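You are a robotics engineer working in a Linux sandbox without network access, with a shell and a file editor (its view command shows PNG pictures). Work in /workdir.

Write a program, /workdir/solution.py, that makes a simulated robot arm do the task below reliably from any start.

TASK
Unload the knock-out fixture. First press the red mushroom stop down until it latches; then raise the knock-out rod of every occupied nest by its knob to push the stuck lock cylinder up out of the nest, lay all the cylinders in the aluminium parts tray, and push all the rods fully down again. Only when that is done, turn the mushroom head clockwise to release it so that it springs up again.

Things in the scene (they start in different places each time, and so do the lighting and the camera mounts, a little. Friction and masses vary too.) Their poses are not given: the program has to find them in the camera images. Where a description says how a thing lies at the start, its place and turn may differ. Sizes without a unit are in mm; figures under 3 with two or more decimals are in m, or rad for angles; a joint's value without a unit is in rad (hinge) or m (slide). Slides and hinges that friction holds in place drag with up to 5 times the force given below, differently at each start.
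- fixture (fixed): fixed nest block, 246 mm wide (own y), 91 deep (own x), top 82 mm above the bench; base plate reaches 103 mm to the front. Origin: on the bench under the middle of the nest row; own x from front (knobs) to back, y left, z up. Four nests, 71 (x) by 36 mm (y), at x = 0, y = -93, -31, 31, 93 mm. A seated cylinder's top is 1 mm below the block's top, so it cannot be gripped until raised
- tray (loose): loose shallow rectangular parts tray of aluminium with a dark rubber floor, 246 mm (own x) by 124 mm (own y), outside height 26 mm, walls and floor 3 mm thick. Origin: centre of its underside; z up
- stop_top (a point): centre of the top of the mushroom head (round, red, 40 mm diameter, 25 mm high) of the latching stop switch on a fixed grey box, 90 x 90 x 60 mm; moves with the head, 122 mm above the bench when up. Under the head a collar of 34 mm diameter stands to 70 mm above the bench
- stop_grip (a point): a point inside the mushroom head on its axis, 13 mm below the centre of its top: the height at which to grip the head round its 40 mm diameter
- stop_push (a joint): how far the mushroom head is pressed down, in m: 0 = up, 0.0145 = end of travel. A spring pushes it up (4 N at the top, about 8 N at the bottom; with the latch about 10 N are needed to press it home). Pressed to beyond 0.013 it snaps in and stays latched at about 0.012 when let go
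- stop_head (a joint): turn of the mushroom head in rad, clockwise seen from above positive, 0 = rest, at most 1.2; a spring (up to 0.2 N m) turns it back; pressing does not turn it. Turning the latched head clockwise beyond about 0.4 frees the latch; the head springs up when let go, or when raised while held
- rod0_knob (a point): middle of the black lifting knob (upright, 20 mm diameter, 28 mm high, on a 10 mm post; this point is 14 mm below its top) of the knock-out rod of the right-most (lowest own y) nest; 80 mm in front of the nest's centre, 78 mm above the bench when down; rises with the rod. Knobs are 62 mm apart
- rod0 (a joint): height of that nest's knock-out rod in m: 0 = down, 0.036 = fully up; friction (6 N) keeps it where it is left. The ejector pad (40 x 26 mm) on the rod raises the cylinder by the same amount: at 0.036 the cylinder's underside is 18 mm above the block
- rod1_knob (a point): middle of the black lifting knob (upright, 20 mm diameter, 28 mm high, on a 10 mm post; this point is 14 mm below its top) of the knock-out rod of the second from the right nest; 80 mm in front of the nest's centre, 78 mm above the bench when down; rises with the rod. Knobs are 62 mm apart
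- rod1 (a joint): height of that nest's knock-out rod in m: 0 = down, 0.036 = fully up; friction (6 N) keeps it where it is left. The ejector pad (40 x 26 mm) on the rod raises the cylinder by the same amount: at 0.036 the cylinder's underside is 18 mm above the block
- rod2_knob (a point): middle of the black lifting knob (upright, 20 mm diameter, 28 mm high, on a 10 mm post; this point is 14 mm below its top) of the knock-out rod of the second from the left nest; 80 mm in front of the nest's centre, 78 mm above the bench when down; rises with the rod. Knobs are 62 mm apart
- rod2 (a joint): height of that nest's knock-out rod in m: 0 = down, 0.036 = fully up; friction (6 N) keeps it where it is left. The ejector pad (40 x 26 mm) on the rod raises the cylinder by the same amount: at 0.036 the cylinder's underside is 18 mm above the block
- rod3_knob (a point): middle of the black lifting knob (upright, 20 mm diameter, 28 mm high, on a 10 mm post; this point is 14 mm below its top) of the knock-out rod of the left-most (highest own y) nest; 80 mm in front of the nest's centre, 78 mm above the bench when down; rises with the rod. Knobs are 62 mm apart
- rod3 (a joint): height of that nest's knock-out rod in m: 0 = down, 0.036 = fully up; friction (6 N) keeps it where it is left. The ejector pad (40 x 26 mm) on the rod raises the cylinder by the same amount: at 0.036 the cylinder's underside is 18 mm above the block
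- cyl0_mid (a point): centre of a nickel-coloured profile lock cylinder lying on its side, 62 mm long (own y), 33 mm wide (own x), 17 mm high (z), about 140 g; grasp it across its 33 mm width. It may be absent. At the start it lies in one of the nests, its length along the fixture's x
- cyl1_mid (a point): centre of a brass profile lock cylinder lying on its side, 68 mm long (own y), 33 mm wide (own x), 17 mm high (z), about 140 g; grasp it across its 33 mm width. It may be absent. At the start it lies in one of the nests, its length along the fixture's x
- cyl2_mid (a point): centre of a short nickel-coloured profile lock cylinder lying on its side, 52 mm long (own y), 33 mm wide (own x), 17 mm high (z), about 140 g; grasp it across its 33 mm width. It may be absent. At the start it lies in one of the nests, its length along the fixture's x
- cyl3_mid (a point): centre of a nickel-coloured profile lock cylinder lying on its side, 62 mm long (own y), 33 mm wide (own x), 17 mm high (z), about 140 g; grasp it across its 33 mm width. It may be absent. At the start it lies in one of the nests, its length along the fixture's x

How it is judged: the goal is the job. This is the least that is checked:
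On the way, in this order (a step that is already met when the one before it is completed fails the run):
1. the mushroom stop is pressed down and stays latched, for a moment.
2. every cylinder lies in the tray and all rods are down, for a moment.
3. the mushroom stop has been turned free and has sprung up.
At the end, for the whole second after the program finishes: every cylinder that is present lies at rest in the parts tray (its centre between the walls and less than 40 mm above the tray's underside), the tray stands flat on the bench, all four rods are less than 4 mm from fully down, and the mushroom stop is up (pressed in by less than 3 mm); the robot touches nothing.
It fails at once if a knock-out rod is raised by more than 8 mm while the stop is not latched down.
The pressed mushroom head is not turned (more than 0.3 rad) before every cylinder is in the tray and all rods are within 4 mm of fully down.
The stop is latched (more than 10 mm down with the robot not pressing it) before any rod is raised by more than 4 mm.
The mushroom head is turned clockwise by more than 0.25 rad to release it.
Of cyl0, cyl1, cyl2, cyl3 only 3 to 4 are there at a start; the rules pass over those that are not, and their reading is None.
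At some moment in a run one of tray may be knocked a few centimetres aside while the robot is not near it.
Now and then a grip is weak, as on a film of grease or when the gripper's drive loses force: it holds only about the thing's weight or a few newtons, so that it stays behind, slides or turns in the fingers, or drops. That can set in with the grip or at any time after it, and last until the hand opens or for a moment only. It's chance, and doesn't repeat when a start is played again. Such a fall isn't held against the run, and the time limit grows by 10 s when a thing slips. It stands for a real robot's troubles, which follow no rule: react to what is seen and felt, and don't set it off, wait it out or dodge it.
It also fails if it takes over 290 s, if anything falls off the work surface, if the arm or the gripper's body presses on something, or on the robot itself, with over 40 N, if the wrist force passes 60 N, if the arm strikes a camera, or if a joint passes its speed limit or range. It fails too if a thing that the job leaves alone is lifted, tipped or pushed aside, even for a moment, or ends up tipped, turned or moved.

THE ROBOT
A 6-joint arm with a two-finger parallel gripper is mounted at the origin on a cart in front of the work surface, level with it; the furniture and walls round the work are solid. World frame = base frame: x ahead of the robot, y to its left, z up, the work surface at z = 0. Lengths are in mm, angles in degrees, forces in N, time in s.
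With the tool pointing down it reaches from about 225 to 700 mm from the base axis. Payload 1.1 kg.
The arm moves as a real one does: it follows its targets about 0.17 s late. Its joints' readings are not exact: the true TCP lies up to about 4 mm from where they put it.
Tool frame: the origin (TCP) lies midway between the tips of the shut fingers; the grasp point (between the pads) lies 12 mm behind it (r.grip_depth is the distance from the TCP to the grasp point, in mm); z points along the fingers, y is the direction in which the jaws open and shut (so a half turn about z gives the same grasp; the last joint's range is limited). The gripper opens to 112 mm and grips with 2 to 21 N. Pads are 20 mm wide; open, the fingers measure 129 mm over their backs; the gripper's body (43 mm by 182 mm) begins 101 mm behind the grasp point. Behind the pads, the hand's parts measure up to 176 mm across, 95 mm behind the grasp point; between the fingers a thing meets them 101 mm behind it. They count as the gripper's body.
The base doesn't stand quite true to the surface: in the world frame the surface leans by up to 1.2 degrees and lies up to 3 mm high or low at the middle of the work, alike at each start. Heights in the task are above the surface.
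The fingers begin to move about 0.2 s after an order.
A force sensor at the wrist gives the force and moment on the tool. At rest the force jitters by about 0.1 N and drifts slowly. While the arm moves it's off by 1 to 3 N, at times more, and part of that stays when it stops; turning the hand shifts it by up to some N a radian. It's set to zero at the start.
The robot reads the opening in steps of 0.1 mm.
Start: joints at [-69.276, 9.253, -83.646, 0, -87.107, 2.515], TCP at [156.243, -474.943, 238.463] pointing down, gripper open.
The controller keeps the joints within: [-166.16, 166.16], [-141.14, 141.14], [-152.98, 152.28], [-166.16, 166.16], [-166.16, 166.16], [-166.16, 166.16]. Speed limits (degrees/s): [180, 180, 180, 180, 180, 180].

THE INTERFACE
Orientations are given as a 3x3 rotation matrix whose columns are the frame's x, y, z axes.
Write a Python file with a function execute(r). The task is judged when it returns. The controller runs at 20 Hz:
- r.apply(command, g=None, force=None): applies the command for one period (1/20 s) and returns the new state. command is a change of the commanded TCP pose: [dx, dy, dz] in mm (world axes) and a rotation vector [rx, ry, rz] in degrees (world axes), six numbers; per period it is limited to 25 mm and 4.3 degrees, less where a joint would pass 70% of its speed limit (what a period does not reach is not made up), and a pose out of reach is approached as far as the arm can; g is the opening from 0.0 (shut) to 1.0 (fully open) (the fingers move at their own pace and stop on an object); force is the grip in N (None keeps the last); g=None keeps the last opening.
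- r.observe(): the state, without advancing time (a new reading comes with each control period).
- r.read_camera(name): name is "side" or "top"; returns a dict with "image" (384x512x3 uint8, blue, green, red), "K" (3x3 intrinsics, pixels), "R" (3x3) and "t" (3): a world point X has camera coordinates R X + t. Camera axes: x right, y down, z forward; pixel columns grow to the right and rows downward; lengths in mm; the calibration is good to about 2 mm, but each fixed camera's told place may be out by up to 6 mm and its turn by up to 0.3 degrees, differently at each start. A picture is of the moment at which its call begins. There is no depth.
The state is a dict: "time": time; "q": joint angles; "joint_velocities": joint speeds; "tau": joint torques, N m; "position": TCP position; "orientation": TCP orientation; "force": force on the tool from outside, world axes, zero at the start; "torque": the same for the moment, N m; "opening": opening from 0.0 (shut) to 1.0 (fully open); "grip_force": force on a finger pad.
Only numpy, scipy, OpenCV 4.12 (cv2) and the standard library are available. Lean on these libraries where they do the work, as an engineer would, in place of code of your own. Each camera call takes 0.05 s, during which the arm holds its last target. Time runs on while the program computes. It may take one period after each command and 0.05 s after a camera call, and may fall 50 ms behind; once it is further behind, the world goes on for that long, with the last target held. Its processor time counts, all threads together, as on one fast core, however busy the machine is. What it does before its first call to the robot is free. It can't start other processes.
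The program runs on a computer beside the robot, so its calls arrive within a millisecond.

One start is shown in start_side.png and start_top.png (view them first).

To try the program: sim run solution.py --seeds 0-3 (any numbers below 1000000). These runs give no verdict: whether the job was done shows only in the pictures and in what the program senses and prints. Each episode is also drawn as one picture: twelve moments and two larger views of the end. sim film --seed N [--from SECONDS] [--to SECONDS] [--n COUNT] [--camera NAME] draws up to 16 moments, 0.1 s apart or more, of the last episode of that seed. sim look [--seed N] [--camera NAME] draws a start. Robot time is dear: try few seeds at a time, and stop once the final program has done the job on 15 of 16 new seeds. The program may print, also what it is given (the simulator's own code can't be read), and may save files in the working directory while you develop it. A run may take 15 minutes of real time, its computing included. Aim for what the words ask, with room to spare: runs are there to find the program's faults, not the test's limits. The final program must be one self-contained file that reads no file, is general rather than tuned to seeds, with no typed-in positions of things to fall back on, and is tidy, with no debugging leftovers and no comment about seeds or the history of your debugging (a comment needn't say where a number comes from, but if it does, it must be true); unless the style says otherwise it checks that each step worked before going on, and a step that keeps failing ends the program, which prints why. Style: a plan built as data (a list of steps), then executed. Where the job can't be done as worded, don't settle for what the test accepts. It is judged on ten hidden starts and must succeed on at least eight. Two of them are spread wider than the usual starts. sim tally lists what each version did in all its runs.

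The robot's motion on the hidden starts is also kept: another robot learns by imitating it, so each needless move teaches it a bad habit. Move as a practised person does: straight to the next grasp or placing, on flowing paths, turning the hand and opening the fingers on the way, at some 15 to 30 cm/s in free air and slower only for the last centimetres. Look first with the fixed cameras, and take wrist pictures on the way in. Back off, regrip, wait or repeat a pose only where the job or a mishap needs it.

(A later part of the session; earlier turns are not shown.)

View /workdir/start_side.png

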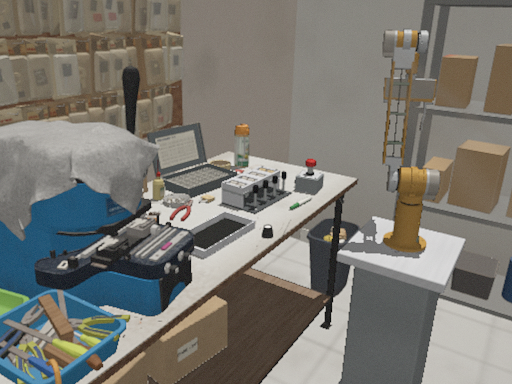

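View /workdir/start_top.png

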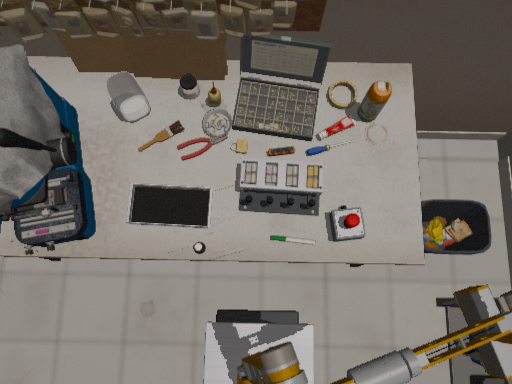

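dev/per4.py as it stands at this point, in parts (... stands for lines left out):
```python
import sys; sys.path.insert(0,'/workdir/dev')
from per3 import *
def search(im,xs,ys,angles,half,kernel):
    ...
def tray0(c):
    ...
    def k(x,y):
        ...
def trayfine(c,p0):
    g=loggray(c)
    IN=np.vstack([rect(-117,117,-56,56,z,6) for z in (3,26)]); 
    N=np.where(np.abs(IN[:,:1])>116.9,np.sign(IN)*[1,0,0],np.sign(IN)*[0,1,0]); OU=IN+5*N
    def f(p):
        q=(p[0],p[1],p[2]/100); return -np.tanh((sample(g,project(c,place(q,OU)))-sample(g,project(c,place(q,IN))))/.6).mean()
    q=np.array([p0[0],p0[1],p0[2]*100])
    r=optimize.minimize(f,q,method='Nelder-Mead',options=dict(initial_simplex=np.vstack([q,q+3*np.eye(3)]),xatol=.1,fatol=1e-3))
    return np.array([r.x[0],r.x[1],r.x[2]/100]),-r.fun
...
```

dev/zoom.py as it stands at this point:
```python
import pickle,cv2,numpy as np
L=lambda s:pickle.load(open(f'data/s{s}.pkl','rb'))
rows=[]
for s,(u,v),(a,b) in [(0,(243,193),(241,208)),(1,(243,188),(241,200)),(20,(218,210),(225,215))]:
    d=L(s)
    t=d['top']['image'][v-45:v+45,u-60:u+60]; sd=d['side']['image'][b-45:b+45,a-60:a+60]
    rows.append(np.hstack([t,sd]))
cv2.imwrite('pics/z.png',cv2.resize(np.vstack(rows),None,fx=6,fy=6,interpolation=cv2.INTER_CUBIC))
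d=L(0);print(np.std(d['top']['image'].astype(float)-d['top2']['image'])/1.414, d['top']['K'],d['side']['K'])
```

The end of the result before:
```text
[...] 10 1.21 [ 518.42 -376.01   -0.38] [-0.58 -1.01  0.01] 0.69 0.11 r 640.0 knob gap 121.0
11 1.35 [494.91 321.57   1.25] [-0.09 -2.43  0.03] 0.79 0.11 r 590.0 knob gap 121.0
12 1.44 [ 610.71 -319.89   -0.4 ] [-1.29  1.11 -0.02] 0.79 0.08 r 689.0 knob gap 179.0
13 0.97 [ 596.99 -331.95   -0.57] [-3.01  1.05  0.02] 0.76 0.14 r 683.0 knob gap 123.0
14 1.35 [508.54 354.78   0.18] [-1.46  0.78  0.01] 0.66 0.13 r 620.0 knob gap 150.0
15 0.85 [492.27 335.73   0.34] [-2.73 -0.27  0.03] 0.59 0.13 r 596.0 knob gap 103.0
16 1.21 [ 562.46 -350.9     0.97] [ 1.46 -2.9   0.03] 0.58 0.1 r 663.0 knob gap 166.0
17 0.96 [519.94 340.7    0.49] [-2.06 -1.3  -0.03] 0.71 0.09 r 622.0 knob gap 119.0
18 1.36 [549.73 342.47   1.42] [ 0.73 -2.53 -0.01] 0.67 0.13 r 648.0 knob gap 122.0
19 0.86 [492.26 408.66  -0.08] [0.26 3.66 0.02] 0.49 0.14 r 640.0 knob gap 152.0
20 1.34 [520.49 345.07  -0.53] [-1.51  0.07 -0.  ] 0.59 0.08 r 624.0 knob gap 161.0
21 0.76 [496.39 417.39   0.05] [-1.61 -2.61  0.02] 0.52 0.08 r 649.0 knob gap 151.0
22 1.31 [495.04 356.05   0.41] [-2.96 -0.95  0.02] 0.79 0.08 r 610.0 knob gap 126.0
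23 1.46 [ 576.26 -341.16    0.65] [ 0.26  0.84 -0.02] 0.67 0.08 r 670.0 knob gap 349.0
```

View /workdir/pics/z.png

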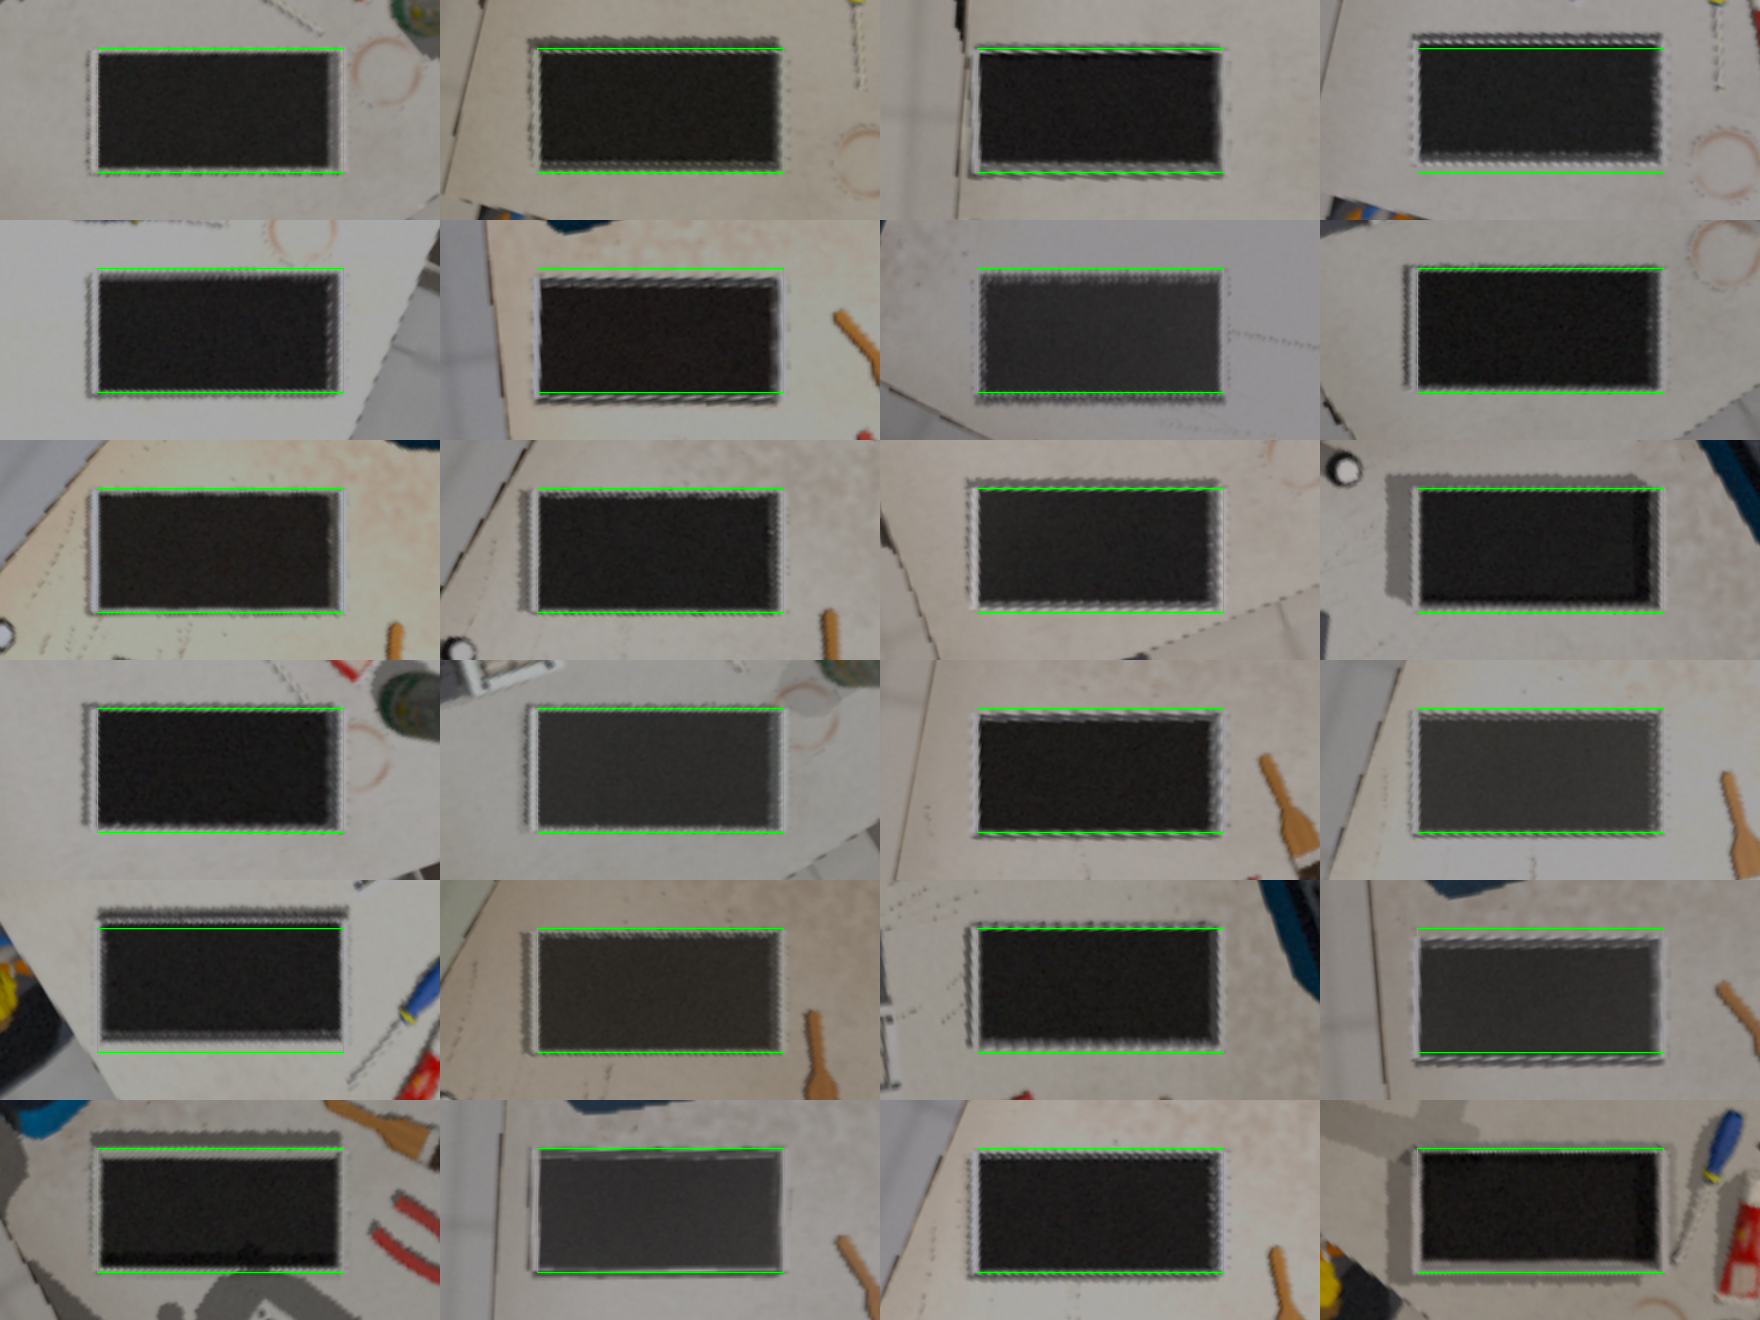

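```bash
cd /workdir; cat > solution.py <<'E'
"""Unload the knock-out fixture: latch the stop, eject and tray the cylinders, reset, release.

Units are mm, N, s and rad. Things are located in the top camera's idea of the world; the
gripper's body is located in the same pictures, which tells how to turn that into arm targets.
"""
from collections import deque

import cv2
import numpy as np
from scipy import ndimage, optimize
from scipy.spatial.transform import Rotation

cv2.setNumThreads(1)

# Robot
DT = 0.05
FULL_OPENING = 112.0
GRIP_FORCE = 21.0
BODY_HALF = (21.5, 91.0)          # gripper body along tool x and y
BODY_BOTTOM, BODY_TOP = 113.0, 185.0   # its distance behind the TCP
SPEED, ACCEL, TURN_RATE = 280.0, 700.0, 1.25
UP = np.array([0.0, 0.0, 1.0])

# Things
NEST_Y = np.array([-93.0, -31.0, 31.0, 93.0])
BLOCK_TOP, CYLINDER_RAISED = 82.0, 100.0
KNOB_X, KNOB_TOP, KNOB_WIDTH, ROD_STROKE = -80.0, 92.0, 20.0, 36.0
CYLINDER_WIDTH = 33.0
TRAY_INSIDE, TRAY_FLOOR, TRAY_RIM = np.array([120.0, 59.0]), 3.0, 26.0
STOP_TOP, STOP_WIDTH, STOP_STROKE, STOP_LATCHED = 122.0, 40.0, 14.5, 12.0

# Choices
CLEAR = 148.0                     # TCP height that clears raised knobs and the stop
SLOT_PITCH = 49.0
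RELEASE_TURN = 0.7
ATTEMPTS = 4


class StepFailed(Exception):
    """A step did not have the effect that it should have."""


# ---------------------------------------------------------------- geometry

def place(pose, points):
    """Points of the frame pose = (x, y, yaw) in the outer frame."""
    return np.asarray(points, float) @ turn(pose[2]).T + [pose[0], pose[1], 0.0]


def unplace(pose, points):
    return (np.asarray(points, float) - [pose[0], pose[1], 0.0]) @ turn(pose[2])


def turn(yaw):
    c, s = np.cos(yaw), np.sin(yaw)
    return np.array([[c, -s, 0.0], [s, c, 0.0], [0.0, 0.0, 1.0]])


def nearest_half_turn(yaw, reference):
    return reference + (yaw - reference + np.pi / 2) % np.pi - np.pi / 2


def at_height(point, z):
    return np.array([point[0], point[1], z])


def grid(xs, ys, z):
    x, y = np.meshgrid(xs, ys, indexing="ij")
    return np.dstack([x, y, np.full(x.shape, float(z))])


def outline(half_x, half_y, z, step):
    """Points round a rectangle, and their outward normals."""
    points, normals = [], []
    for sign in (-1, 1):
        for y in np.linspace(-half_y, half_y, int(2 * half_y / step)):
            points.append((sign * half_x, y, z))
            normals.append((sign, 0, 0))
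        for x in np.linspace(-half_x, half_x, int(2 * half_x / step)):
            points.append((x, sign * half_y, z))
            normals.append((0, sign, 0))
    return np.array(points, float), np.array(normals, float)


def ring(radius, count=12):
    a = np.linspace(0, 2 * np.pi, count, endpoint=False)
    return radius * np.c_[np.cos(a), np.sin(a), np.zeros(count)]


def smoothstep(u):
    u = np.clip(u, 0.0, 1.0)
    return u * u * (3 - 2 * u)


# ---------------------------------------------------------------- vision

class View:
    """One picture with its calibration."""

    def __init__(self, shot):
        self.K, self.R, self.t = (np.asarray(shot[k], float) for k in "KRt")
        self.eye = -self.R.T @ self.t
        self.colour = shot["image"].astype(np.float32)
        self.light = np.log(cv2.cvtColor(self.colour, cv2.COLOR_BGR2GRAY) + 8)

    def project(self, points):
        p = (np.asarray(points, float) @ self.R.T + self.t) @ self.K.T
        return p[..., :2] / p[..., 2:]

    def locate(self, pixel, z):
        ray = self.R.T @ np.linalg.solve(self.K, [pixel[0], pixel[1], 1.0])
        return self.eye + ray * (z - self.eye[2]) / ray[2]

    def sample(self, image, points):
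        uv = self.project(points).astype(np.float32)
        values = cv2.remap(image, uv if uv.ndim == 3 else uv[None], None, cv2.INTER_LINEAR,
                           borderMode=cv2.BORDER_REPLICATE)
        return values if uv.ndim == 3 else values[0]

    def lines(self):
        """Negative on thin dark lines and dots, positive on bright ones."""
        return cv2.GaussianBlur(self.light, (0, 0), 0.7) - cv2.GaussianBlur(self.light, (0, 0), 2)

    def redness(self):
        b, g, r = cv2.split(self.colour)
        return (r - np.maximum(g, b)) / (r + 20)


def correlate(image, kernel):
    return cv2.matchTemplate(image.astype(np.float32), kernel.astype(np.float32), cv2.TM_CCORR)


def contrast(bright, dark):
    return bright / bright.sum() - dark / dark.sum()


def search(xs, ys, yaws, half, score_map):
    """The best pose for each yaw, best first; score_map gets a template's own x and y."""
    offsets = np.arange(-half, half + 1) * (xs[1] - xs[0])
    patch = grid(offsets, offsets, 0)
    found = []
    for yaw in yaws:
        own = patch @ turn(yaw)
        scores = score_map(own[..., 0], own[..., 1])
        i, j = np.unravel_index(scores.argmax(), scores.shape)
        found.append((scores[i, j], (xs[i + half], ys[j + half], yaw)))
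    return [pose for _, pose in sorted(found, reverse=True)]


def refine(score, pose):
    """The nearby pose with the highest score, and that score."""
    scale = np.array([1.0, 1.0, 100.0])
    start = np.asarray(pose) * scale
    fit = optimize.minimize(lambda p: -score(p / scale), start, method="Nelder-Mead", options={
        "initial_simplex": np.vstack([start, start + 2 * np.eye(3)]), "xatol": 0.1, "fatol": 1e-3})
    return fit.x / scale, -fit.fun


def find_fixture(view):
    """Pose of the fixture, from the nests' outlines, the screws, the dark plate and the knobs."""
    xs, ys = np.arange(120.0, 900, 3), np.arange(-600.0, 600, 3)
    lines = view.lines()
    flat_light = view.sample(view.light, grid(xs, ys, BLOCK_TOP))
    flat_lines = np.clip(view.sample(lines, grid(xs, ys, BLOCK_TOP)), -0.1, 0.1)

    def score_map(x, y):
        off_nest = np.abs(y[..., None] - NEST_Y).min(-1)
        block = (abs(x) < 44) & (abs(y) < 121)
        plate = (abs(x - KNOB_X) < 21) & (abs(y) < 105)
        edge = np.exp(-np.maximum(abs(x) - 34.5, off_nest - 17.5) ** 2 / 12) * block
        return (correlate(flat_lines, contrast(block, edge))
                * np.clip(correlate(flat_light, contrast(block, plate)), 0, 0.5))

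    nests = np.vstack([outline(34.5, 17.5, BLOCK_TOP, 3)[0] + [0, y, 0] for y in NEST_Y])
    screws = [(x, y, BLOCK_TOP) for x in (-32.3, 32.3) for y in (-116.5, 116.5)]
    bolts = [(-90, y, 6) for y in (-105, 105)]
    knobs = np.vstack([ring(6) + [KNOB_X, y, KNOB_TOP - 8] for y in NEST_Y])

    def score(pose):
        nest, screw, bolt, knob = (view.sample(lines, place(pose, points)).mean()
                                   for points in (nests, screws, bolts, knobs))
        return -nest - 0.2 * screw + 0.1 * bolt - 0.3 * knob

    # The row is periodic, so each rough pose is also tried half and whole nests along.
    rough = search(xs, ys, np.radians(np.arange(-90, 91, 3)), 48, score_map)[:4]
    starts = [(*place(pose, [0, dy, 0])[:2], pose[2])
              for pose in rough for dy in np.arange(-124, 125, 3.1)]
    starts = sorted(starts, key=score, reverse=True)[:6]
    pose, quality = max((refine(score, start) for start in starts), key=lambda fit: fit[1])
    if quality < 0.05:
        raise StepFailed("the fixture is not to be seen")
    return pose


def cylinder_evidence(view, fixture, nest):
    """Darkness of the cam slot that crosses the middle of a cylinder; an empty nest has none."""
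    along, across = np.arange(-10.0, 10.1, 0.5), NEST_Y[nest] + np.arange(-12.0, 13)
    patch = view.sample(view.light, place(fixture, grid(along, across, BLOCK_TOP - 2)))
    profile = np.median(patch, axis=1)
    dip = np.minimum(profile[:-28], profile[28:]) - profile[14:-14]
    return ndimage.gaussian_filter1d(dip, 2).max()


def find_occupied(view, fixture):
    evidence = [cylinder_evidence(view, fixture, nest) for nest in range(len(NEST_Y))]
    weakest = int(np.argmin(evidence))
    return [nest for nest, value in enumerate(evidence) if nest != weakest or value > 0.055]


def find_stop(view):
    """Middle of the mushroom head: the red patch that best fits the head's outline."""
    count, labels, stats, centres = cv2.connectedComponentsWithStats(
        (view.redness() > 0.3).astype(np.uint8))
    best, best_fit = None, 0.55
    for label in range(1, count):
        if stats[label, cv2.CC_STAT_AREA] < 40:
            continue
        middle = view.locate(centres[label], STOP_TOP - 11)
        rims = np.vstack([middle + ring(STOP_WIDTH / 2 - 1, 24) + dz * UP for dz in (-8, 8)])
        hull = cv2.convexHull(view.project(rims).astype(np.float32))
        shape = cv2.fillConvexPoly(np.zeros(labels.shape, np.uint8),
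                                   np.round(hull * 16).astype(np.int32), 1, shift=4) > 0
        patch = labels == label
        fit = (patch & shape).sum() / (patch | shape).sum()
        if fit > best_fit and 225 < np.hypot(*middle[:2]) < 800:
            best, best_fit = middle, fit
    if best is None:
        raise StepFailed("the mushroom stop is not to be seen")
    return best


TRAY_EDGE, TRAY_NORMAL = outline(*TRAY_INSIDE, TRAY_FLOOR, 6)


def tray_score(view, darkness, pose):
    """How sharply the dark floor ends where the walls of a tray at this pose would be."""
    edge = TRAY_EDGE.copy()
    wall_hides_floor = TRAY_NORMAL @ unplace(pose, view.eye) > (TRAY_NORMAL * edge).sum(1)
    edge[wall_hides_floor, 2] = TRAY_RIM
    inside, outside = (view.sample(darkness, place(pose, edge + d * TRAY_NORMAL)) for d in (-4, 2))
    return np.maximum(inside - outside, 0).mean()


def floor_darkness(view, level):
    """1 where the picture is as dark as the tray's floor, 0 where it is much brighter."""
    return np.clip((level + 0.8 - view.light) / 0.65, 0, 1)


def tray_template(x, y):
    beyond = np.maximum(abs(x) - TRAY_INSIDE[0], abs(y) - TRAY_INSIDE[1])
    return contrast(beyond < -4, (beyond > 0) & (beyond < 10))


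def find_tray(view):
    """Pose of the empty tray and the brightness of its floor."""
    xs, ys = np.arange(100.0, 940, 4), np.arange(-700.0, 700, 4)
    flat = -view.sample(view.light, grid(xs, ys, TRAY_RIM / 2))
    rough = search(xs, ys, np.radians(np.arange(-90, 90, 4)), 37,
                   lambda x, y: correlate(flat, tray_template(x, y)))[0]
    floor = place(rough, grid(np.arange(-100, 101, 5), np.arange(-40, 41, 5), TRAY_FLOOR))
    level = float(np.median(view.sample(view.light, floor)))
    darkness = floor_darkness(view, level)
    pose, quality = refine(lambda p: tray_score(view, darkness, p), rough)
    if quality < 0.3:
        raise StepFailed("the tray is not to be seen")
    return pose, level


def track_tray(view, pose, level):
    """The tray's pose now, though partly hidden; unchanged unless another fits clearly better."""
    darkness = floor_darkness(view, level)

    def score(p):
        return tray_score(view, darkness, p)

    offsets = np.arange(-240.0, 241, 5)
    xs, ys = pose[0] + offsets, pose[1] + offsets
    flat = view.sample(darkness, grid(xs, ys, TRAY_RIM / 2))
    rough = search(xs, ys, pose[2] + np.radians(np.arange(-32, 33, 4)), 30,
                   lambda x, y: correlate(flat, tray_template(x, y)))
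    fits = [refine(score, start) for start in (pose, max(rough[:5], key=score))]
    moved, quality = max(fits, key=lambda fit: fit[1])
    return moved if quality > max(0.25, 1.2 * score(pose)) else pose


def hand_offset(view, state):
    """Where the gripper's body is seen less where the arm reports it; None if it is unclear."""
    axes = np.asarray(state["orientation"])
    top = state["position"] - BODY_TOP * axes[:, 2]
    reach, (half_x, half_y) = 22, BODY_HALF
    plane = grid(np.arange(-55 - reach, 56 + reach), np.arange(-100 - reach, 101 + reach), 0)
    flat = view.sample(view.colour, top + plane @ axes.T)
    orange = np.clip((flat[..., 2] - flat[..., 0]) / (flat[..., 2] + flat[..., 0] + 20), 0, 0.6)
    slope = np.gradient(cv2.GaussianBlur(np.log(flat + 15), (0, 0), 1), axis=0)
    edges = np.tanh(np.linalg.norm(slope, axis=2) / 0.25)

    def line(distance):
        return np.exp(-distance ** 2 / 1.5)

    x, y = np.meshgrid(np.arange(-55.0, 56), np.arange(-100.0, 101), indexing="ij")
    eye = axes.T @ (view.eye - top)
    depth = BODY_TOP - BODY_BOTTOM
    lower = eye[:2] * depth / (depth - eye[2])      # parallax of the body's lower edge
    sides = (abs(y) > 35) * (line(abs(x) - half_x) * (abs(y) < half_y)
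                             + line(x - np.sign(eye[0]) * half_x - lower[0]) * (abs(y - lower[1]) < 80))
    caps, beside = ((abs(x) < half_x) * line((abs(y) - half_y + inset) / 1.5) for inset in (2.5, 8.5))
    scores = correlate(edges, sides / sides.sum()) + 2 * correlate(orange, contrast(caps, beside))
    scores = cv2.resize(scores, None, fx=4, fy=4, interpolation=cv2.INTER_CUBIC)
    peak = (np.array(np.unravel_index(scores.argmax(), scores.shape)) + 0.5) / 4 - 0.5 - reach
    return at_height(axes[:, :2] @ peak, 0) if scores.max() > 0.7 else None


def head_patch(view, stop):
    """Area and centre of the red patch round the mushroom head's place in a picture."""
    pixel = view.project(stop)
    count, _, stats, centres = cv2.connectedComponentsWithStats(
        (view.redness() > 0.3).astype(np.uint8))
    near = [i for i in range(1, count) if np.linalg.norm(centres[i] - pixel) < 14]
    if not near:
        return 0, pixel
    label = max(near, key=lambda i: stats[i, cv2.CC_STAT_AREA])
    return stats[label, cv2.CC_STAT_AREA], centres[label]


def head_drop(before, now, stop):
    """How far the head has sunk between two pictures; None if it is hidden or merges with red."""
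    (area0, centre0), (area1, centre1) = head_patch(before, stop), head_patch(now, stop)
    per_mm = now.project(stop - UP) - now.project(stop)
    expected = STOP_WIDTH * 30 * (now.K[0, 0] / np.linalg.norm(stop - now.eye)) ** 2
    if not all(0.6 < area / expected < 1.4 for area in (area0, area1)):
        return None
    return (centre1 - centre0) @ per_mm / (per_mm @ per_mm)


# ---------------------------------------------------------------- motion

def rounded_path(points, radii):
    """Points about 1 mm apart along a polyline whose corners are rounded."""
    pieces = [points[:1]]
    u = np.linspace(0, 1, 40)[:, None]
    for before, corner, after, radius in zip(points, points[1:], points[2:], radii):
        entry, leave = pieces[-1][-1], after
        room = np.linalg.norm(after - corner) * (1.0 if np.array_equal(after, points[-1]) else 0.6)
        entry, leave = (corner + (end - corner) * min(1.0, size / max(np.linalg.norm(end - corner), 1e-6))
                        for end, size in ((entry, radius), (leave, min(radius, room))))
        pieces.append((1 - u) ** 2 * entry + 2 * u * (1 - u) * corner + u ** 2 * leave)
    path = np.vstack(pieces + [points[-1:]])
    run = np.r_[0, np.cumsum(np.linalg.norm(np.diff(path, axis=0), axis=1))]
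    even = np.linspace(0, run[-1], max(int(run[-1]), 3) + 1)
    return np.column_stack([np.interp(even, run, axis) for axis in path.T])


def timed_poses(path, yaw0, yaw1, end_speed):
    """(x, y, z, yaw) for each period: the hand turns while it crosses, and slows for the end."""
    step = np.maximum(np.linalg.norm(np.diff(path, axis=0), axis=1), 1e-6)
    run = np.r_[0, np.cumsum(step)]
    across = np.r_[0, np.cumsum(np.linalg.norm(np.diff(path[:, :2], axis=0), axis=1))]
    progress = across / across[-1] if across[-1] > 15 else run / run[-1]
    yaw = yaw0 + (yaw1 - yaw0) * (0.5 * progress + 0.5 * smoothstep(progress))
    bend = np.linalg.norm(np.gradient(np.gradient(path, run, axis=0), run, axis=0), axis=1)
    speed = np.minimum.reduce([np.full(len(run), SPEED),
                               np.sqrt(ACCEL / np.maximum(bend, 1e-6)),
                               TURN_RATE / np.maximum(abs(np.gradient(yaw, run)), 1e-6),
                               np.sqrt(end_speed ** 2 + 0.8 * ACCEL * (run[-1] - run))])
    speed[0] = 0
    for i in range(1, len(run)):
        speed[i] = min(speed[i], np.sqrt(speed[i - 1] ** 2 + 2 * ACCEL * step[i - 1]))
    for i in range(len(run) - 2, -1, -1):
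        speed[i] = min(speed[i], np.sqrt(speed[i + 1] ** 2 + 2 * ACCEL * step[i]))
    time = np.r_[0, np.cumsum(2 * step / (speed[1:] + speed[:-1]))]
    ticks = np.linspace(0, time[-1], int(np.ceil(time[-1] / DT)) + 1)[1:]
    return np.column_stack([np.interp(ticks, time, values) for values in (*path.T, yaw)])


class Arm:
    """The arm with its tool pointing down; at yaw 0 the jaws close along the world's y."""

    def __init__(self, robot):
        self.robot = robot
        self.jaws = FULL_OPENING
        self.state = robot.apply(np.zeros(6), 1.0, GRIP_FORCE)
        self.recent = deque([self.state], maxlen=10)
        self.target = self.axes = self.yaw = None

    def take_over(self):
        """Adopt the pose at which the arm has settled as the commanded one."""
        while self.state["time"] < 0.8:
            self.state = self.robot.apply(np.zeros(6))
        self.target, self.axes = self.position, np.array(self.state["orientation"])
        self.yaw = np.arctan2(self.axes[1, 0], self.axes[0, 0])

    @property
    def position(self):
        return np.array(self.state["position"])

    @property
    def opening(self):
        return self.state["opening"] * FULL_OPENING

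    def mean(self, key, periods):
        return np.mean([state[key] for state in list(self.recent)[-periods:]], axis=0)

    def change(self, key, periods):
        return self.state[key] - self.recent[max(-len(self.recent), -1 - periods)][key]

    def tick(self, target=None, yaw=None):
        target = self.target if target is None else np.array(target, float)
        self.yaw = self.yaw if yaw is None else yaw
        axes = turn(self.yaw) @ np.diag([1.0, -1.0, -1.0])
        spin = Rotation.from_matrix(axes @ self.axes.T).as_rotvec(degrees=True)
        self.state = self.robot.apply(np.r_[target - self.target, spin], self.jaws / FULL_OPENING)
        self.target, self.axes = target, axes
        self.recent.append(self.state)

    def travel(self, points, radii=(), yaw=None, end_speed=0.0, look=None, watch=None):
        """Follow a rounded path. Returns False if the hand meets something on the way.

        look = (distance, function): that far from the end the function is asked for a
        correction (x, y, z, yaw), which is blended in. watch is called at each period.
        """
        path = rounded_path(np.array([self.target, *points], float), radii)
        poses = timed_poses(path, self.yaw, self.yaw if yaw is None else yaw, end_speed)
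        for i in range(len(poses)):
            self.tick(poses[i, :3], poses[i, 3])
            if watch:
                watch()
            if i > 6 and self.change("force", 4)[2] > 7:
                return False
            if look and np.linalg.norm(poses[-1, :3] - poses[i, :3]) < look[0]:
                left = len(poses) - i - 1
                share = smoothstep(np.arange(1, left + 1) / max(0.6 * left, 1))
                poses[i + 1:] += share[:, None] * look[1]()
                look = None
        return True

    def push(self, speed, zero):
        """One period of vertical motion that yields to side forces. Returns the vertical force."""
        force = self.state["force"] - zero
        self.tick(self.target + at_height(np.clip(0.16 * force, -2, 2), speed * DT))
        return (self.state["force"] - zero)[2]

    def relax(self):
        """Take the load off the springy arm by bringing its target to where it really is."""
        start, end = self.target, self.position
        count = int(np.linalg.norm(end - start) / 7) + 1
        for i in range(count):
            self.tick(start + (end - start) * (i + 1) / count)

    def close(self):
        """Shut the jaws and return their opening once they have stopped."""
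        self.jaws = 0.0
        for i in range(40):
            self.tick()
            if i > 5 and abs(self.change("opening", 2)) * FULL_OPENING < 0.5:
                break
        return self.opening

    def open(self, width):
        """Open the jaws, returning as soon as they are free."""
        enough = min(self.opening + 5, width - 1)
        self.jaws = width
        for _ in range(30):
            self.tick()
            if self.opening >= enough:
                break


# ---------------------------------------------------------------- the job

class Job:
    """What is known of the scene, and the steps that act on it."""

    def __init__(self, robot):
        self.robot = robot
        self.arm = Arm(robot)
        self.first_top, self.first_side = self.picture("top"), self.picture("side")
        self.fixture = find_fixture(self.first_top)
        self.occupied = find_occupied(self.first_top, self.fixture)
        self.stop = find_stop(self.first_top)
        self.tray, self.floor_level = find_tray(self.first_top)
        if unplace(self.tray, at_height(self.fixture, 0) / 2)[0] > 0:
            self.tray[2] += np.pi       # its x now points away from the robot and the fixture
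        self.sightings = []             # (place, offset) of the hand in the top camera
        self.heights = []               # (place, height of the bench) as felt
        self.rod_height = np.zeros(len(NEST_Y))
        self.rod_drag = np.zeros(len(NEST_Y))
        self.knob_shift = np.zeros((len(NEST_Y), 3))
        self.laid = []                  # poses of cylinders in the tray's frame
        self.arm.take_over()

    # -- looking and aiming

    def picture(self, camera):
        return View(self.robot.read_camera(camera))

    def aim(self, point):
        """The arm's coordinates for a point given as seen from above and in height over the bench."""
        point = np.array(point, float)

        def nearby(samples, default):
            if not samples:
                return default
            weights = [1 / (np.linalg.norm((where - point)[:2]) + 40) ** 3 for where, _ in samples]
            return np.average([value for _, value in samples], axis=0, weights=weights)

        return point - nearby(self.sightings, 0.0) + nearby(self.heights, 0.0) * UP

    def sight_hand(self):
        state = self.robot.observe()
        view = self.picture("top")
        offset = hand_offset(view, state)
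        if offset is not None:
            self.sightings.append((np.array(state["position"]), offset))
        return view

    def reach(self, point, yaw, clear=CLEAR, end_speed=0.0, sight=False):
        """Go up, over and straight down to a point, optionally sighting the hand on the way in."""
        arm, goal = self.arm, self.aim(point)
        cruise = goal[2] + clear - point[2]

        def correction():
            self.sight_hand()
            return np.r_[self.aim(point) - goal, 0]

        points, radii = [at_height(goal, cruise), goal], [clear - CLEAR + 22]
        if arm.target[2] < cruise - 5:
            points.insert(0, at_height(arm.position, cruise))
            radii.insert(0, max(22, 0.5 * (cruise - arm.target[2])))
        look = (cruise - goal[2] - 5, correction) if sight else None
        if not arm.travel(points, radii, yaw, end_speed, look):
            arm.relax()
            raise StepFailed("the hand met something on its way")

    def knob(self, nest, z):
        return place(self.fixture, [KNOB_X, NEST_Y[nest], z]) + self.knob_shift[nest]

    def stop_drop(self):
        return head_drop(self.first_side, self.picture("side"), self.stop)

    # -- steps

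    def latch_stop(self):
        arm = self.arm
        arm.jaws = 0.0
        self.reach(at_height(self.stop, STOP_TOP + 6), self.fixture[2], CLEAR + 50, 45, sight=True)
        zero, touched = arm.mean("force", 3), None
        while (force := arm.push(-45, zero)) < 20:
            if touched is None and force > 2:
                touched = arm.position[2]
            if arm.position[2] < STOP_TOP - STOP_STROKE - 14:
                arm.relax()
                raise StepFailed("the fingers missed the mushroom head")
        bottom = arm.position
        arm.relax()
        if touched is None or touched - bottom[2] < STOP_LATCHED - 2:
            raise StepFailed("the mushroom head did not go down")
        self.heights.append((bottom, bottom[2] - (STOP_TOP - STOP_STROKE)))

    def raise_rod(self, nest):
        arm = self.arm
        arm.jaws = KNOB_WIDTH + 26
        point = self.knob(nest, KNOB_TOP - 26 + self.rod_height[nest])
        far = np.linalg.norm((arm.target - point)[:2]) > 140
        self.reach(point, self.fixture[2], CLEAR + 20 * far, sight=far)
        if not self.rod_height.any():
            drop = self.stop_drop()
            print("drop", drop)
        zero = arm.mean("force", 3)
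        width = arm.close()
        if abs(width - KNOB_WIDTH) > 3:
            arm.open(KNOB_WIDTH + 26)
            self.sight_hand()
            raise StepFailed(f"the jaws closed to {width:.0f} mm, not on the knob")
        self.sight_hand()
        miss = unplace(self.fixture, arm.position) - unplace(self.fixture, self.aim(point))
        self.knob_shift[nest] += turn(self.fixture[2]) @ [0, miss[1], 0]
        base, pulls = arm.position[2] - self.rod_height[nest], []
        while True:
            rise = arm.position[2] - base
            pull = -arm.push(np.clip(5 * (ROD_STROKE + 4 - rise), 30, 90), zero)
            rise, climb = arm.position[2] - base, arm.change("position", 2)[2]
            if pull > 5 and climb > 1 and rise < ROD_STROKE:
                self.rod_height[nest] = rise
                pulls.append(pull)
                self.rod_drag[nest] = np.median(pulls)
            topped = rise > ROD_STROKE - 4 and climb < 0.6 and pull > self.rod_drag[nest] + 2
            slipped = arm.opening < KNOB_WIDTH - 4 or rise > ROD_STROKE + 16
            if topped or slipped or pull > 45:
                break
        print("rod", nest, "rise", round(rise, 1), "drag", self.rod_drag[nest].round(1), "pull", round(pull, 1), "miss", miss.round(1), width)
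        arm.relax()
        arm.open(KNOB_WIDTH + 26)
        if not topped:
            raise StepFailed("the knob slipped out of the fingers" if slipped else "the rod is stuck")
        self.rod_height[nest] = ROD_STROKE

    def unload(self, nest):
        arm = self.arm
        arm.jaws = CYLINDER_WIDTH + 19
        self.reach(place(self.fixture, [0, NEST_Y[nest], CYLINDER_RAISED - 1]) + self.knob_shift[nest],
                   self.fixture[2])
        width = arm.close()
        print("cyl", nest, width)
        if abs(width - CYLINDER_WIDTH) > 3:
            arm.open(CYLINDER_WIDTH + 19)
            raise StepFailed(f"the jaws closed to {width:.0f} mm, not on the cylinder")
        self.carry()

    def carry(self):
        arm = self.arm
        self.tray = track_tray(self.picture("top"), self.tray, self.floor_level)
        slot = SLOT_PITCH * (len(self.laid) - (len(self.occupied) - 1) / 2) - 12

        def pose():
            point = self.aim(place(self.tray, [slot, 0, TRAY_FLOOR + 7]))
            return np.r_[point, nearest_half_turn(self.tray[2], arm.yaw)]

        def correction():
            view = self.sight_hand() if not self.laid else self.picture("top")
            self.tray = track_tray(view, self.tray, self.floor_level)
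            return pose() - goal

        def held():
            if arm.opening < CYLINDER_WIDTH - 8:
                raise StepFailed("the cylinder slipped out of the fingers")

        goal = pose()
        cruise = arm.target[2] + 48
        points = [at_height(arm.position, cruise), at_height(goal, cruise - 15), goal[:3]]
        arm.travel(points, [30, 75], goal[3], 35, (105, correction), held)
        zero = arm.mean("force", 4)
        while arm.push(-35, zero) < 2.5 and arm.position[2] > goal[2] - 20:
            held()
        print("laid at", arm.position.round(1), self.tray.round(2))
        arm.relax()
        arm.open(CYLINDER_WIDTH + 7)
        self.laid.append((slot, 0, 0))

    def lower_rod(self, nest):
        arm = self.arm
        arm.jaws = 0.0
        self.reach(self.knob(nest, KNOB_TOP + ROD_STROKE + 3), self.fixture[2], end_speed=60)
        zero = arm.mean("force", 3)
        bottom = self.aim(self.knob(nest, KNOB_TOP))[2]
        while True:
            left = arm.position[2] - bottom
            force = arm.push(-np.clip(5 * (left + 5), 35, 90), zero)
            left, sink = arm.position[2] - bottom, -arm.change("position", 2)[2]
            home = abs(left) < 7 and sink < 0.6 and force > self.rod_drag[nest] + 3
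            if home or left < -7 or force > 45:
                break
        print("down", nest, arm.position.round(1), round(force, 1))
        arm.relax()
        if not home:
            raise StepFailed("the rod did not go fully down")
        self.rod_height[nest] = 0

    def release_stop(self):
        arm = self.arm
        arm.jaws = STOP_WIDTH + 28
        grip_height = STOP_TOP - STOP_LATCHED - 13 - self.robot.grip_depth
        self.reach(at_height(self.stop, grip_height), self.fixture[2])
        width = arm.close()
        print("stop width", width, (arm.position - arm.target).round(1))
        zero, start = arm.mean("force", 3), arm.yaw
        for u in np.linspace(0, 1, 16)[1:]:
            arm.tick(arm.target + at_height(0.16 * (arm.state["force"] - zero), 0), start - RELEASE_TURN * smoothstep(u))
        arm.travel([arm.target + STOP_LATCHED * UP])
        arm.open(STOP_WIDTH + 28)
        arm.travel([at_height(arm.target, CLEAR + 20)])
        for _ in range(4):
            arm.tick()
        print("drop", self.stop_drop())


def make_plan(job):
    """Work along the row towards the tray, unload from there, and come back along the row."""
    towards_tray = sorted(job.occupied, reverse=True,
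                          key=lambda nest: np.linalg.norm(job.knob(nest, 0)[:2] - job.tray[:2]))
    return ([("latch_stop",)]
            + [("raise_rod", nest) for nest in towards_tray]
            + [("unload", nest) for nest in reversed(towards_tray)]
            + [("lower_rod", nest) for nest in reversed(towards_tray)]
            + [("release_stop",)])


def run_step(job, name, *arguments):
    for attempt in range(1, ATTEMPTS + 1):
        try:
            return getattr(job, name)(*arguments)
        except StepFailed as reason:
            print(f"{name}{list(arguments)}, attempt {attempt}: {reason}")
    raise StepFailed(f"{name}{list(arguments)} failed {ATTEMPTS} times")


def execute(r):
    try:
        job = Job(r)
        for step in make_plan(job):
            run_step(job, *step)
        print("done")
    except StepFailed as reason:
        print(f"stopped: {reason}")
E
cat > dev/wrap.py <<'E'
import sys,pickle,traceback,numpy as np
sys.path.insert(0,'/workdir')
import solution
class Rec:
    def __init__(s,r): s.r=r; s.grip_depth=r.grip_depth; s.log=[]; s.pics=[]; s.job=None
    def where(s):
        f=sys._getframe(2); n=[]
        while f:
            if f.f_code.co_filename.endswith('solution.py'):
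                n.append(f.f_code.co_name)
                if isinstance(f.f_locals.get('self'),solution.Job): s.job=f.f_locals['self']
            f=f.f_back
        return '/'.join(x for x in n[::-1] if x not in('execute','run_step','tick'))
    def apply(s,c,g=None,force=None):
        st=s.r.apply(c,g,force); w=s.where(); t=getattr(getattr(s.job,'arm',None),'target',None)
        s.log.append(dict(st,c=np.array(c),g=g,tag=w,cmd=None if t is None else t+c[:3])); return st
    def observe(s): return s.r.observe()
    def read_camera(s,n):
        st=s.r.observe(); p=s.r.read_camera(n); s.pics.append((n,p,st,s.where())); return p
def execute(r):
    R=Rec(r)
    try: solution.execute(R)
    except Exception: print(traceback.format_exc())
    for n in('top','side'): R.read_camera(n)
    n='%06d'%(int(abs(R.pics[0][1]['t'][0])*1e4)%1000000); j=R.job
    pickle.dump(dict(log=R.log,pics=R.pics,job={k:v for k,v in vars(j).items() if isinstance(v,(list,np.ndarray,float))}),open(f'/workdir/data/r{n}.pkl','wb'))
    print('sight',[tuple(np.r_[a[:2].round(),b[:2].round(1)].tolist()) for a,b in j.sightings]); print('heights',[tuple(np.r_[a[:2],b].round(1).tolist()) for a,b in j.heights]); print('ID',n)
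E
cat > dev/go.sh <<'E'
#!/bin/bash
cd /workdir; sim run ${2:-dev/wrap.py} --seeds $1 > dev/last.log; cat dev/last.log; cat dev/last.log >> dev/all.log
python3 - <<'P'
import re,os
t=open('dev/last.log').read()
for b in re.split(r'\n(?=seed \d+:)',t):
    m=re.match(r'seed (\d+):.*?ID (\d+)',b,re.S)
    if m: os.rename(f'data/r{m[2]}.pkl',f'data/run{m[1]}.pkl')
P
E
chmod +x dev/go.sh
cat > dev/t1.py <<'E'
import sys,time,pickle; sys.path.insert(0,'/workdir')
from solution import *
import solution
np.set_printoptions(precision=2,suppress=True,linewidth=200)
o=[]; Q=[]
_r=solution.refine
def rf(s,p):
    x=_r(s,p); Q.append(x[1]); return x
solution.refine=rf
for s in range(24):
    d=pickle.load(open(f'data/s{s}.pkl','rb')); v=View(d['top']); t=time.time(); Q.clear()
    F=find_fixture(v); q=max(Q); T,l=find_tray(v); S=find_stop(v); t1=time.time(); T2=track_tray(View(d['top2']),T+[25,-30,.2],l)
    print(s,F,round(q,3),np.array([cylinder_evidence(v,F,i) for i in range(4)]),T,round(Q[6],2),T2-T,S[:2],head_drop(View(d['side']),View(d['side']),S),round(t1-t,2),round(time.time()-t1,3))
    G=grid(np.arange(110,-110,-1.),np.arange(220,-220,-1.),26)[...,[1,0,2]]*[-1,1,1]
    im=v.sample(d['top']['image'],place(T,G)); cv2.rectangle(im,(220-123,110-62),(220+123,110+62),(0,255,0),1); o.append(im)
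cv2.imwrite('pics/z.png',np.vstack([np.hstack(o[i*4:i*4+4]) for i in range(6)]))
E
python3 dev/t1.py
```

View /workdir/pics/z.png

```text
0 [546.59  65.02   0.1 ] 0.234 [0.16 0.   0.2  0.22] [ 591.26 -286.9    -0.7 ] 0.87 [-0.02  0.01 -0.  ] [516.34 337.64] None 0.41 0.028
1 [544.24  43.54   0.21] 0.249 [0.22 0.16 0.21 0.  ] [ 520.23 -350.7     0.22] 0.83 [ 0.01 -0.05 -0.  ] [406.45 405.87] 0.0 0.37 0.031
2 [554.96  16.07  -0.1 ] 0.264 [0.15 0.2  0.2  0.17] [ 471.78 -372.37    0.05] 0.86 [ 0.23  0.07 -0.  ] [513.83 239.41] 0.0 0.43 0.035
3 [ 548.9  -111.53   -0.36] 0.205 [0.18 0.25 0.14 0.21] [ 546.98 -355.01    0.25] 0.8 [ 0.09  0.03 -0.  ] [394.69 327.38] 0.0 0.43 0.042
4 [528.7   52.43  -0.42] 0.235 [0.18 0.19 0.17 0.24] [ 603.75 -324.26   -1.17] 0.81 [-0.02 -0.03  0.  ] [437.29 301.22] 0.0 0.36 0.025
5 [525.75 138.38   0.05] 0.223 [ 0.19 -0.    0.21  0.13] [489.3  387.4   -0.12] 0.76 [ 0.14  0.06 -0.  ] [ 566.6  -413.51] 0.0 0.36 0.029
6 [ 513.28 -127.22   -0.33] 0.157 [0.   0.16 0.1  0.21] [475.3  268.02  -1.07] 0.63 [-0.04  0.01  0.  ] [ 450.75 -364.2 ] 0.0 0.39 0.031
7 [535.95 -31.07  -0.31] 0.254 [0.24 0.21 0.18 0.2 ] [ 546.14 -321.98   -0.59] 0.85 [-0.05  0.09 -0.  ] [458.27 291.6 ] 0.0 0.37 0.043
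8 [613.92 111.15   0.37] 0.218 [ 0.1   0.18  0.19 -0.  ] [485.4  335.69   0.68] 0.81 [ 0.09  0.15 -0.  ] [ 526.26 -363.18] 0.0 0.39 0.033
9 [589.37 -40.86   0.04] 0.211 [0.14 0.25 0.2  0.16] [500.83 356.79   0.55] 0.77 [-0.02 -0.17  0.  ] [ 501.28 -336.3 ] 0.0 0.41 0.037
10 [ 576.04 -104.69   -0.4 ] 0.181 [0.17 0.17 0.22 0.21] [ 517.38 -373.61   -0.38] 0.87 [-0.11 -0.   -0.  ] [561.23 330.63] 0.0 0.38 0.027
11 [535.05 -52.92  -0.43] 0.248 [-0.01  0.23  0.23  0.22] [493.66 321.38   1.25] 0.84 [ 0.02  0.04 -0.  ] [ 408.95 -409.85] 0.0 0.37 0.038
12 [539.08  67.48   0.22] 0.21 [0.19 0.25 0.18 0.2 ] [ 608.64 -317.77   -0.4 ] 0.84 [ 0.25 -0.2  -0.  ] [429.77 261.49] 0.0 0.36 0.031
13 [544.43 -53.98  -0.25] 0.184 [0.2  0.2  0.16 0.2 ] [ 595.61 -331.2    -0.57] 0.79 [ 0.12  0.05 -0.  ] [553.34 268.77] 0.0 0.41 0.045
14 [530.92  71.13   0.42] 0.221 [0.21 0.27 0.14 0.2 ] [507.16 352.19   0.18] 0.85 [-0.01  0.14 -0.  ] [ 558.84 -351.21] 0.0 0.4 0.03
15 [578.13  65.92  -0.1 ] 0.174 [0.12 0.17 0.21 0.14] [500.29 336.06   0.35] 0.47 [-0.04 -0.02 -0.  ] [ 455.7  -283.35] 0.0 0.36 0.034
16 [507.59 -52.5   -0.01] 0.242 [0.15 0.19 0.23 0.25] [ 555.59 -346.13    0.97] 0.81 [-0.01  0.    0.  ] [501.98 328.79] 0.0 0.36 0.031
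17 [567.2   27.05   0.03] 0.182 [0.15 0.21 0.22 0.18] [525.37 343.1    0.5 ] 0.6 [-6.37 -3.18 -0.  ] [ 501.98 -367.84] 0.0 0.35 0.029
18 [556.98   6.82  -0.06] 0.242 [0.2  0.23 0.22 0.2 ] [546.89 342.49   1.42] 0.81 [ 0.03 -0.01 -0.  ] [ 496.95 -285.79] 0.0 0.35 0.025
19 [590.83 120.13   0.22] 0.176 [-0.01  0.19  0.17  0.22] [490.75 401.7   -0.08] 0.63 [ 0.01  0.07 -0.  ] [ 403.12 -416.37] 0.0 0.35 0.026
20 [509.69 106.37   0.42] 0.204 [-0.01  0.2   0.25  0.22] [521.47 345.96  -0.53] 0.87 [-0.18  0.09  0.  ] [ 527.36 -288.76] 0.0 0.35 0.028
21 [524.63 113.88   0.08] 0.186 [0.2  0.22 0.14 0.18] [503.32 418.43   0.06] 0.52 [-5.98  1.23  0.08] [ 563.27 -371.51] 0.0 0.37 0.028
22 [561.98  48.95  -0.16] 0.234 [0.13 0.23 0.17 0.16] [494.69 354.55   0.41] 0.8 [ 0.1 -0.2 -0. ] [ 431.65 -257.67] 0.0 0.34 0.026
23 [530.3  128.64  -0.08] 0.242 [0.26 0.18 0.23 0.17] [ 576.88 -341.49    0.65] 0.86 [ 0.04 -0.11 -0.  ] [412.97 401.24] 0.0 0.34 0.031
```

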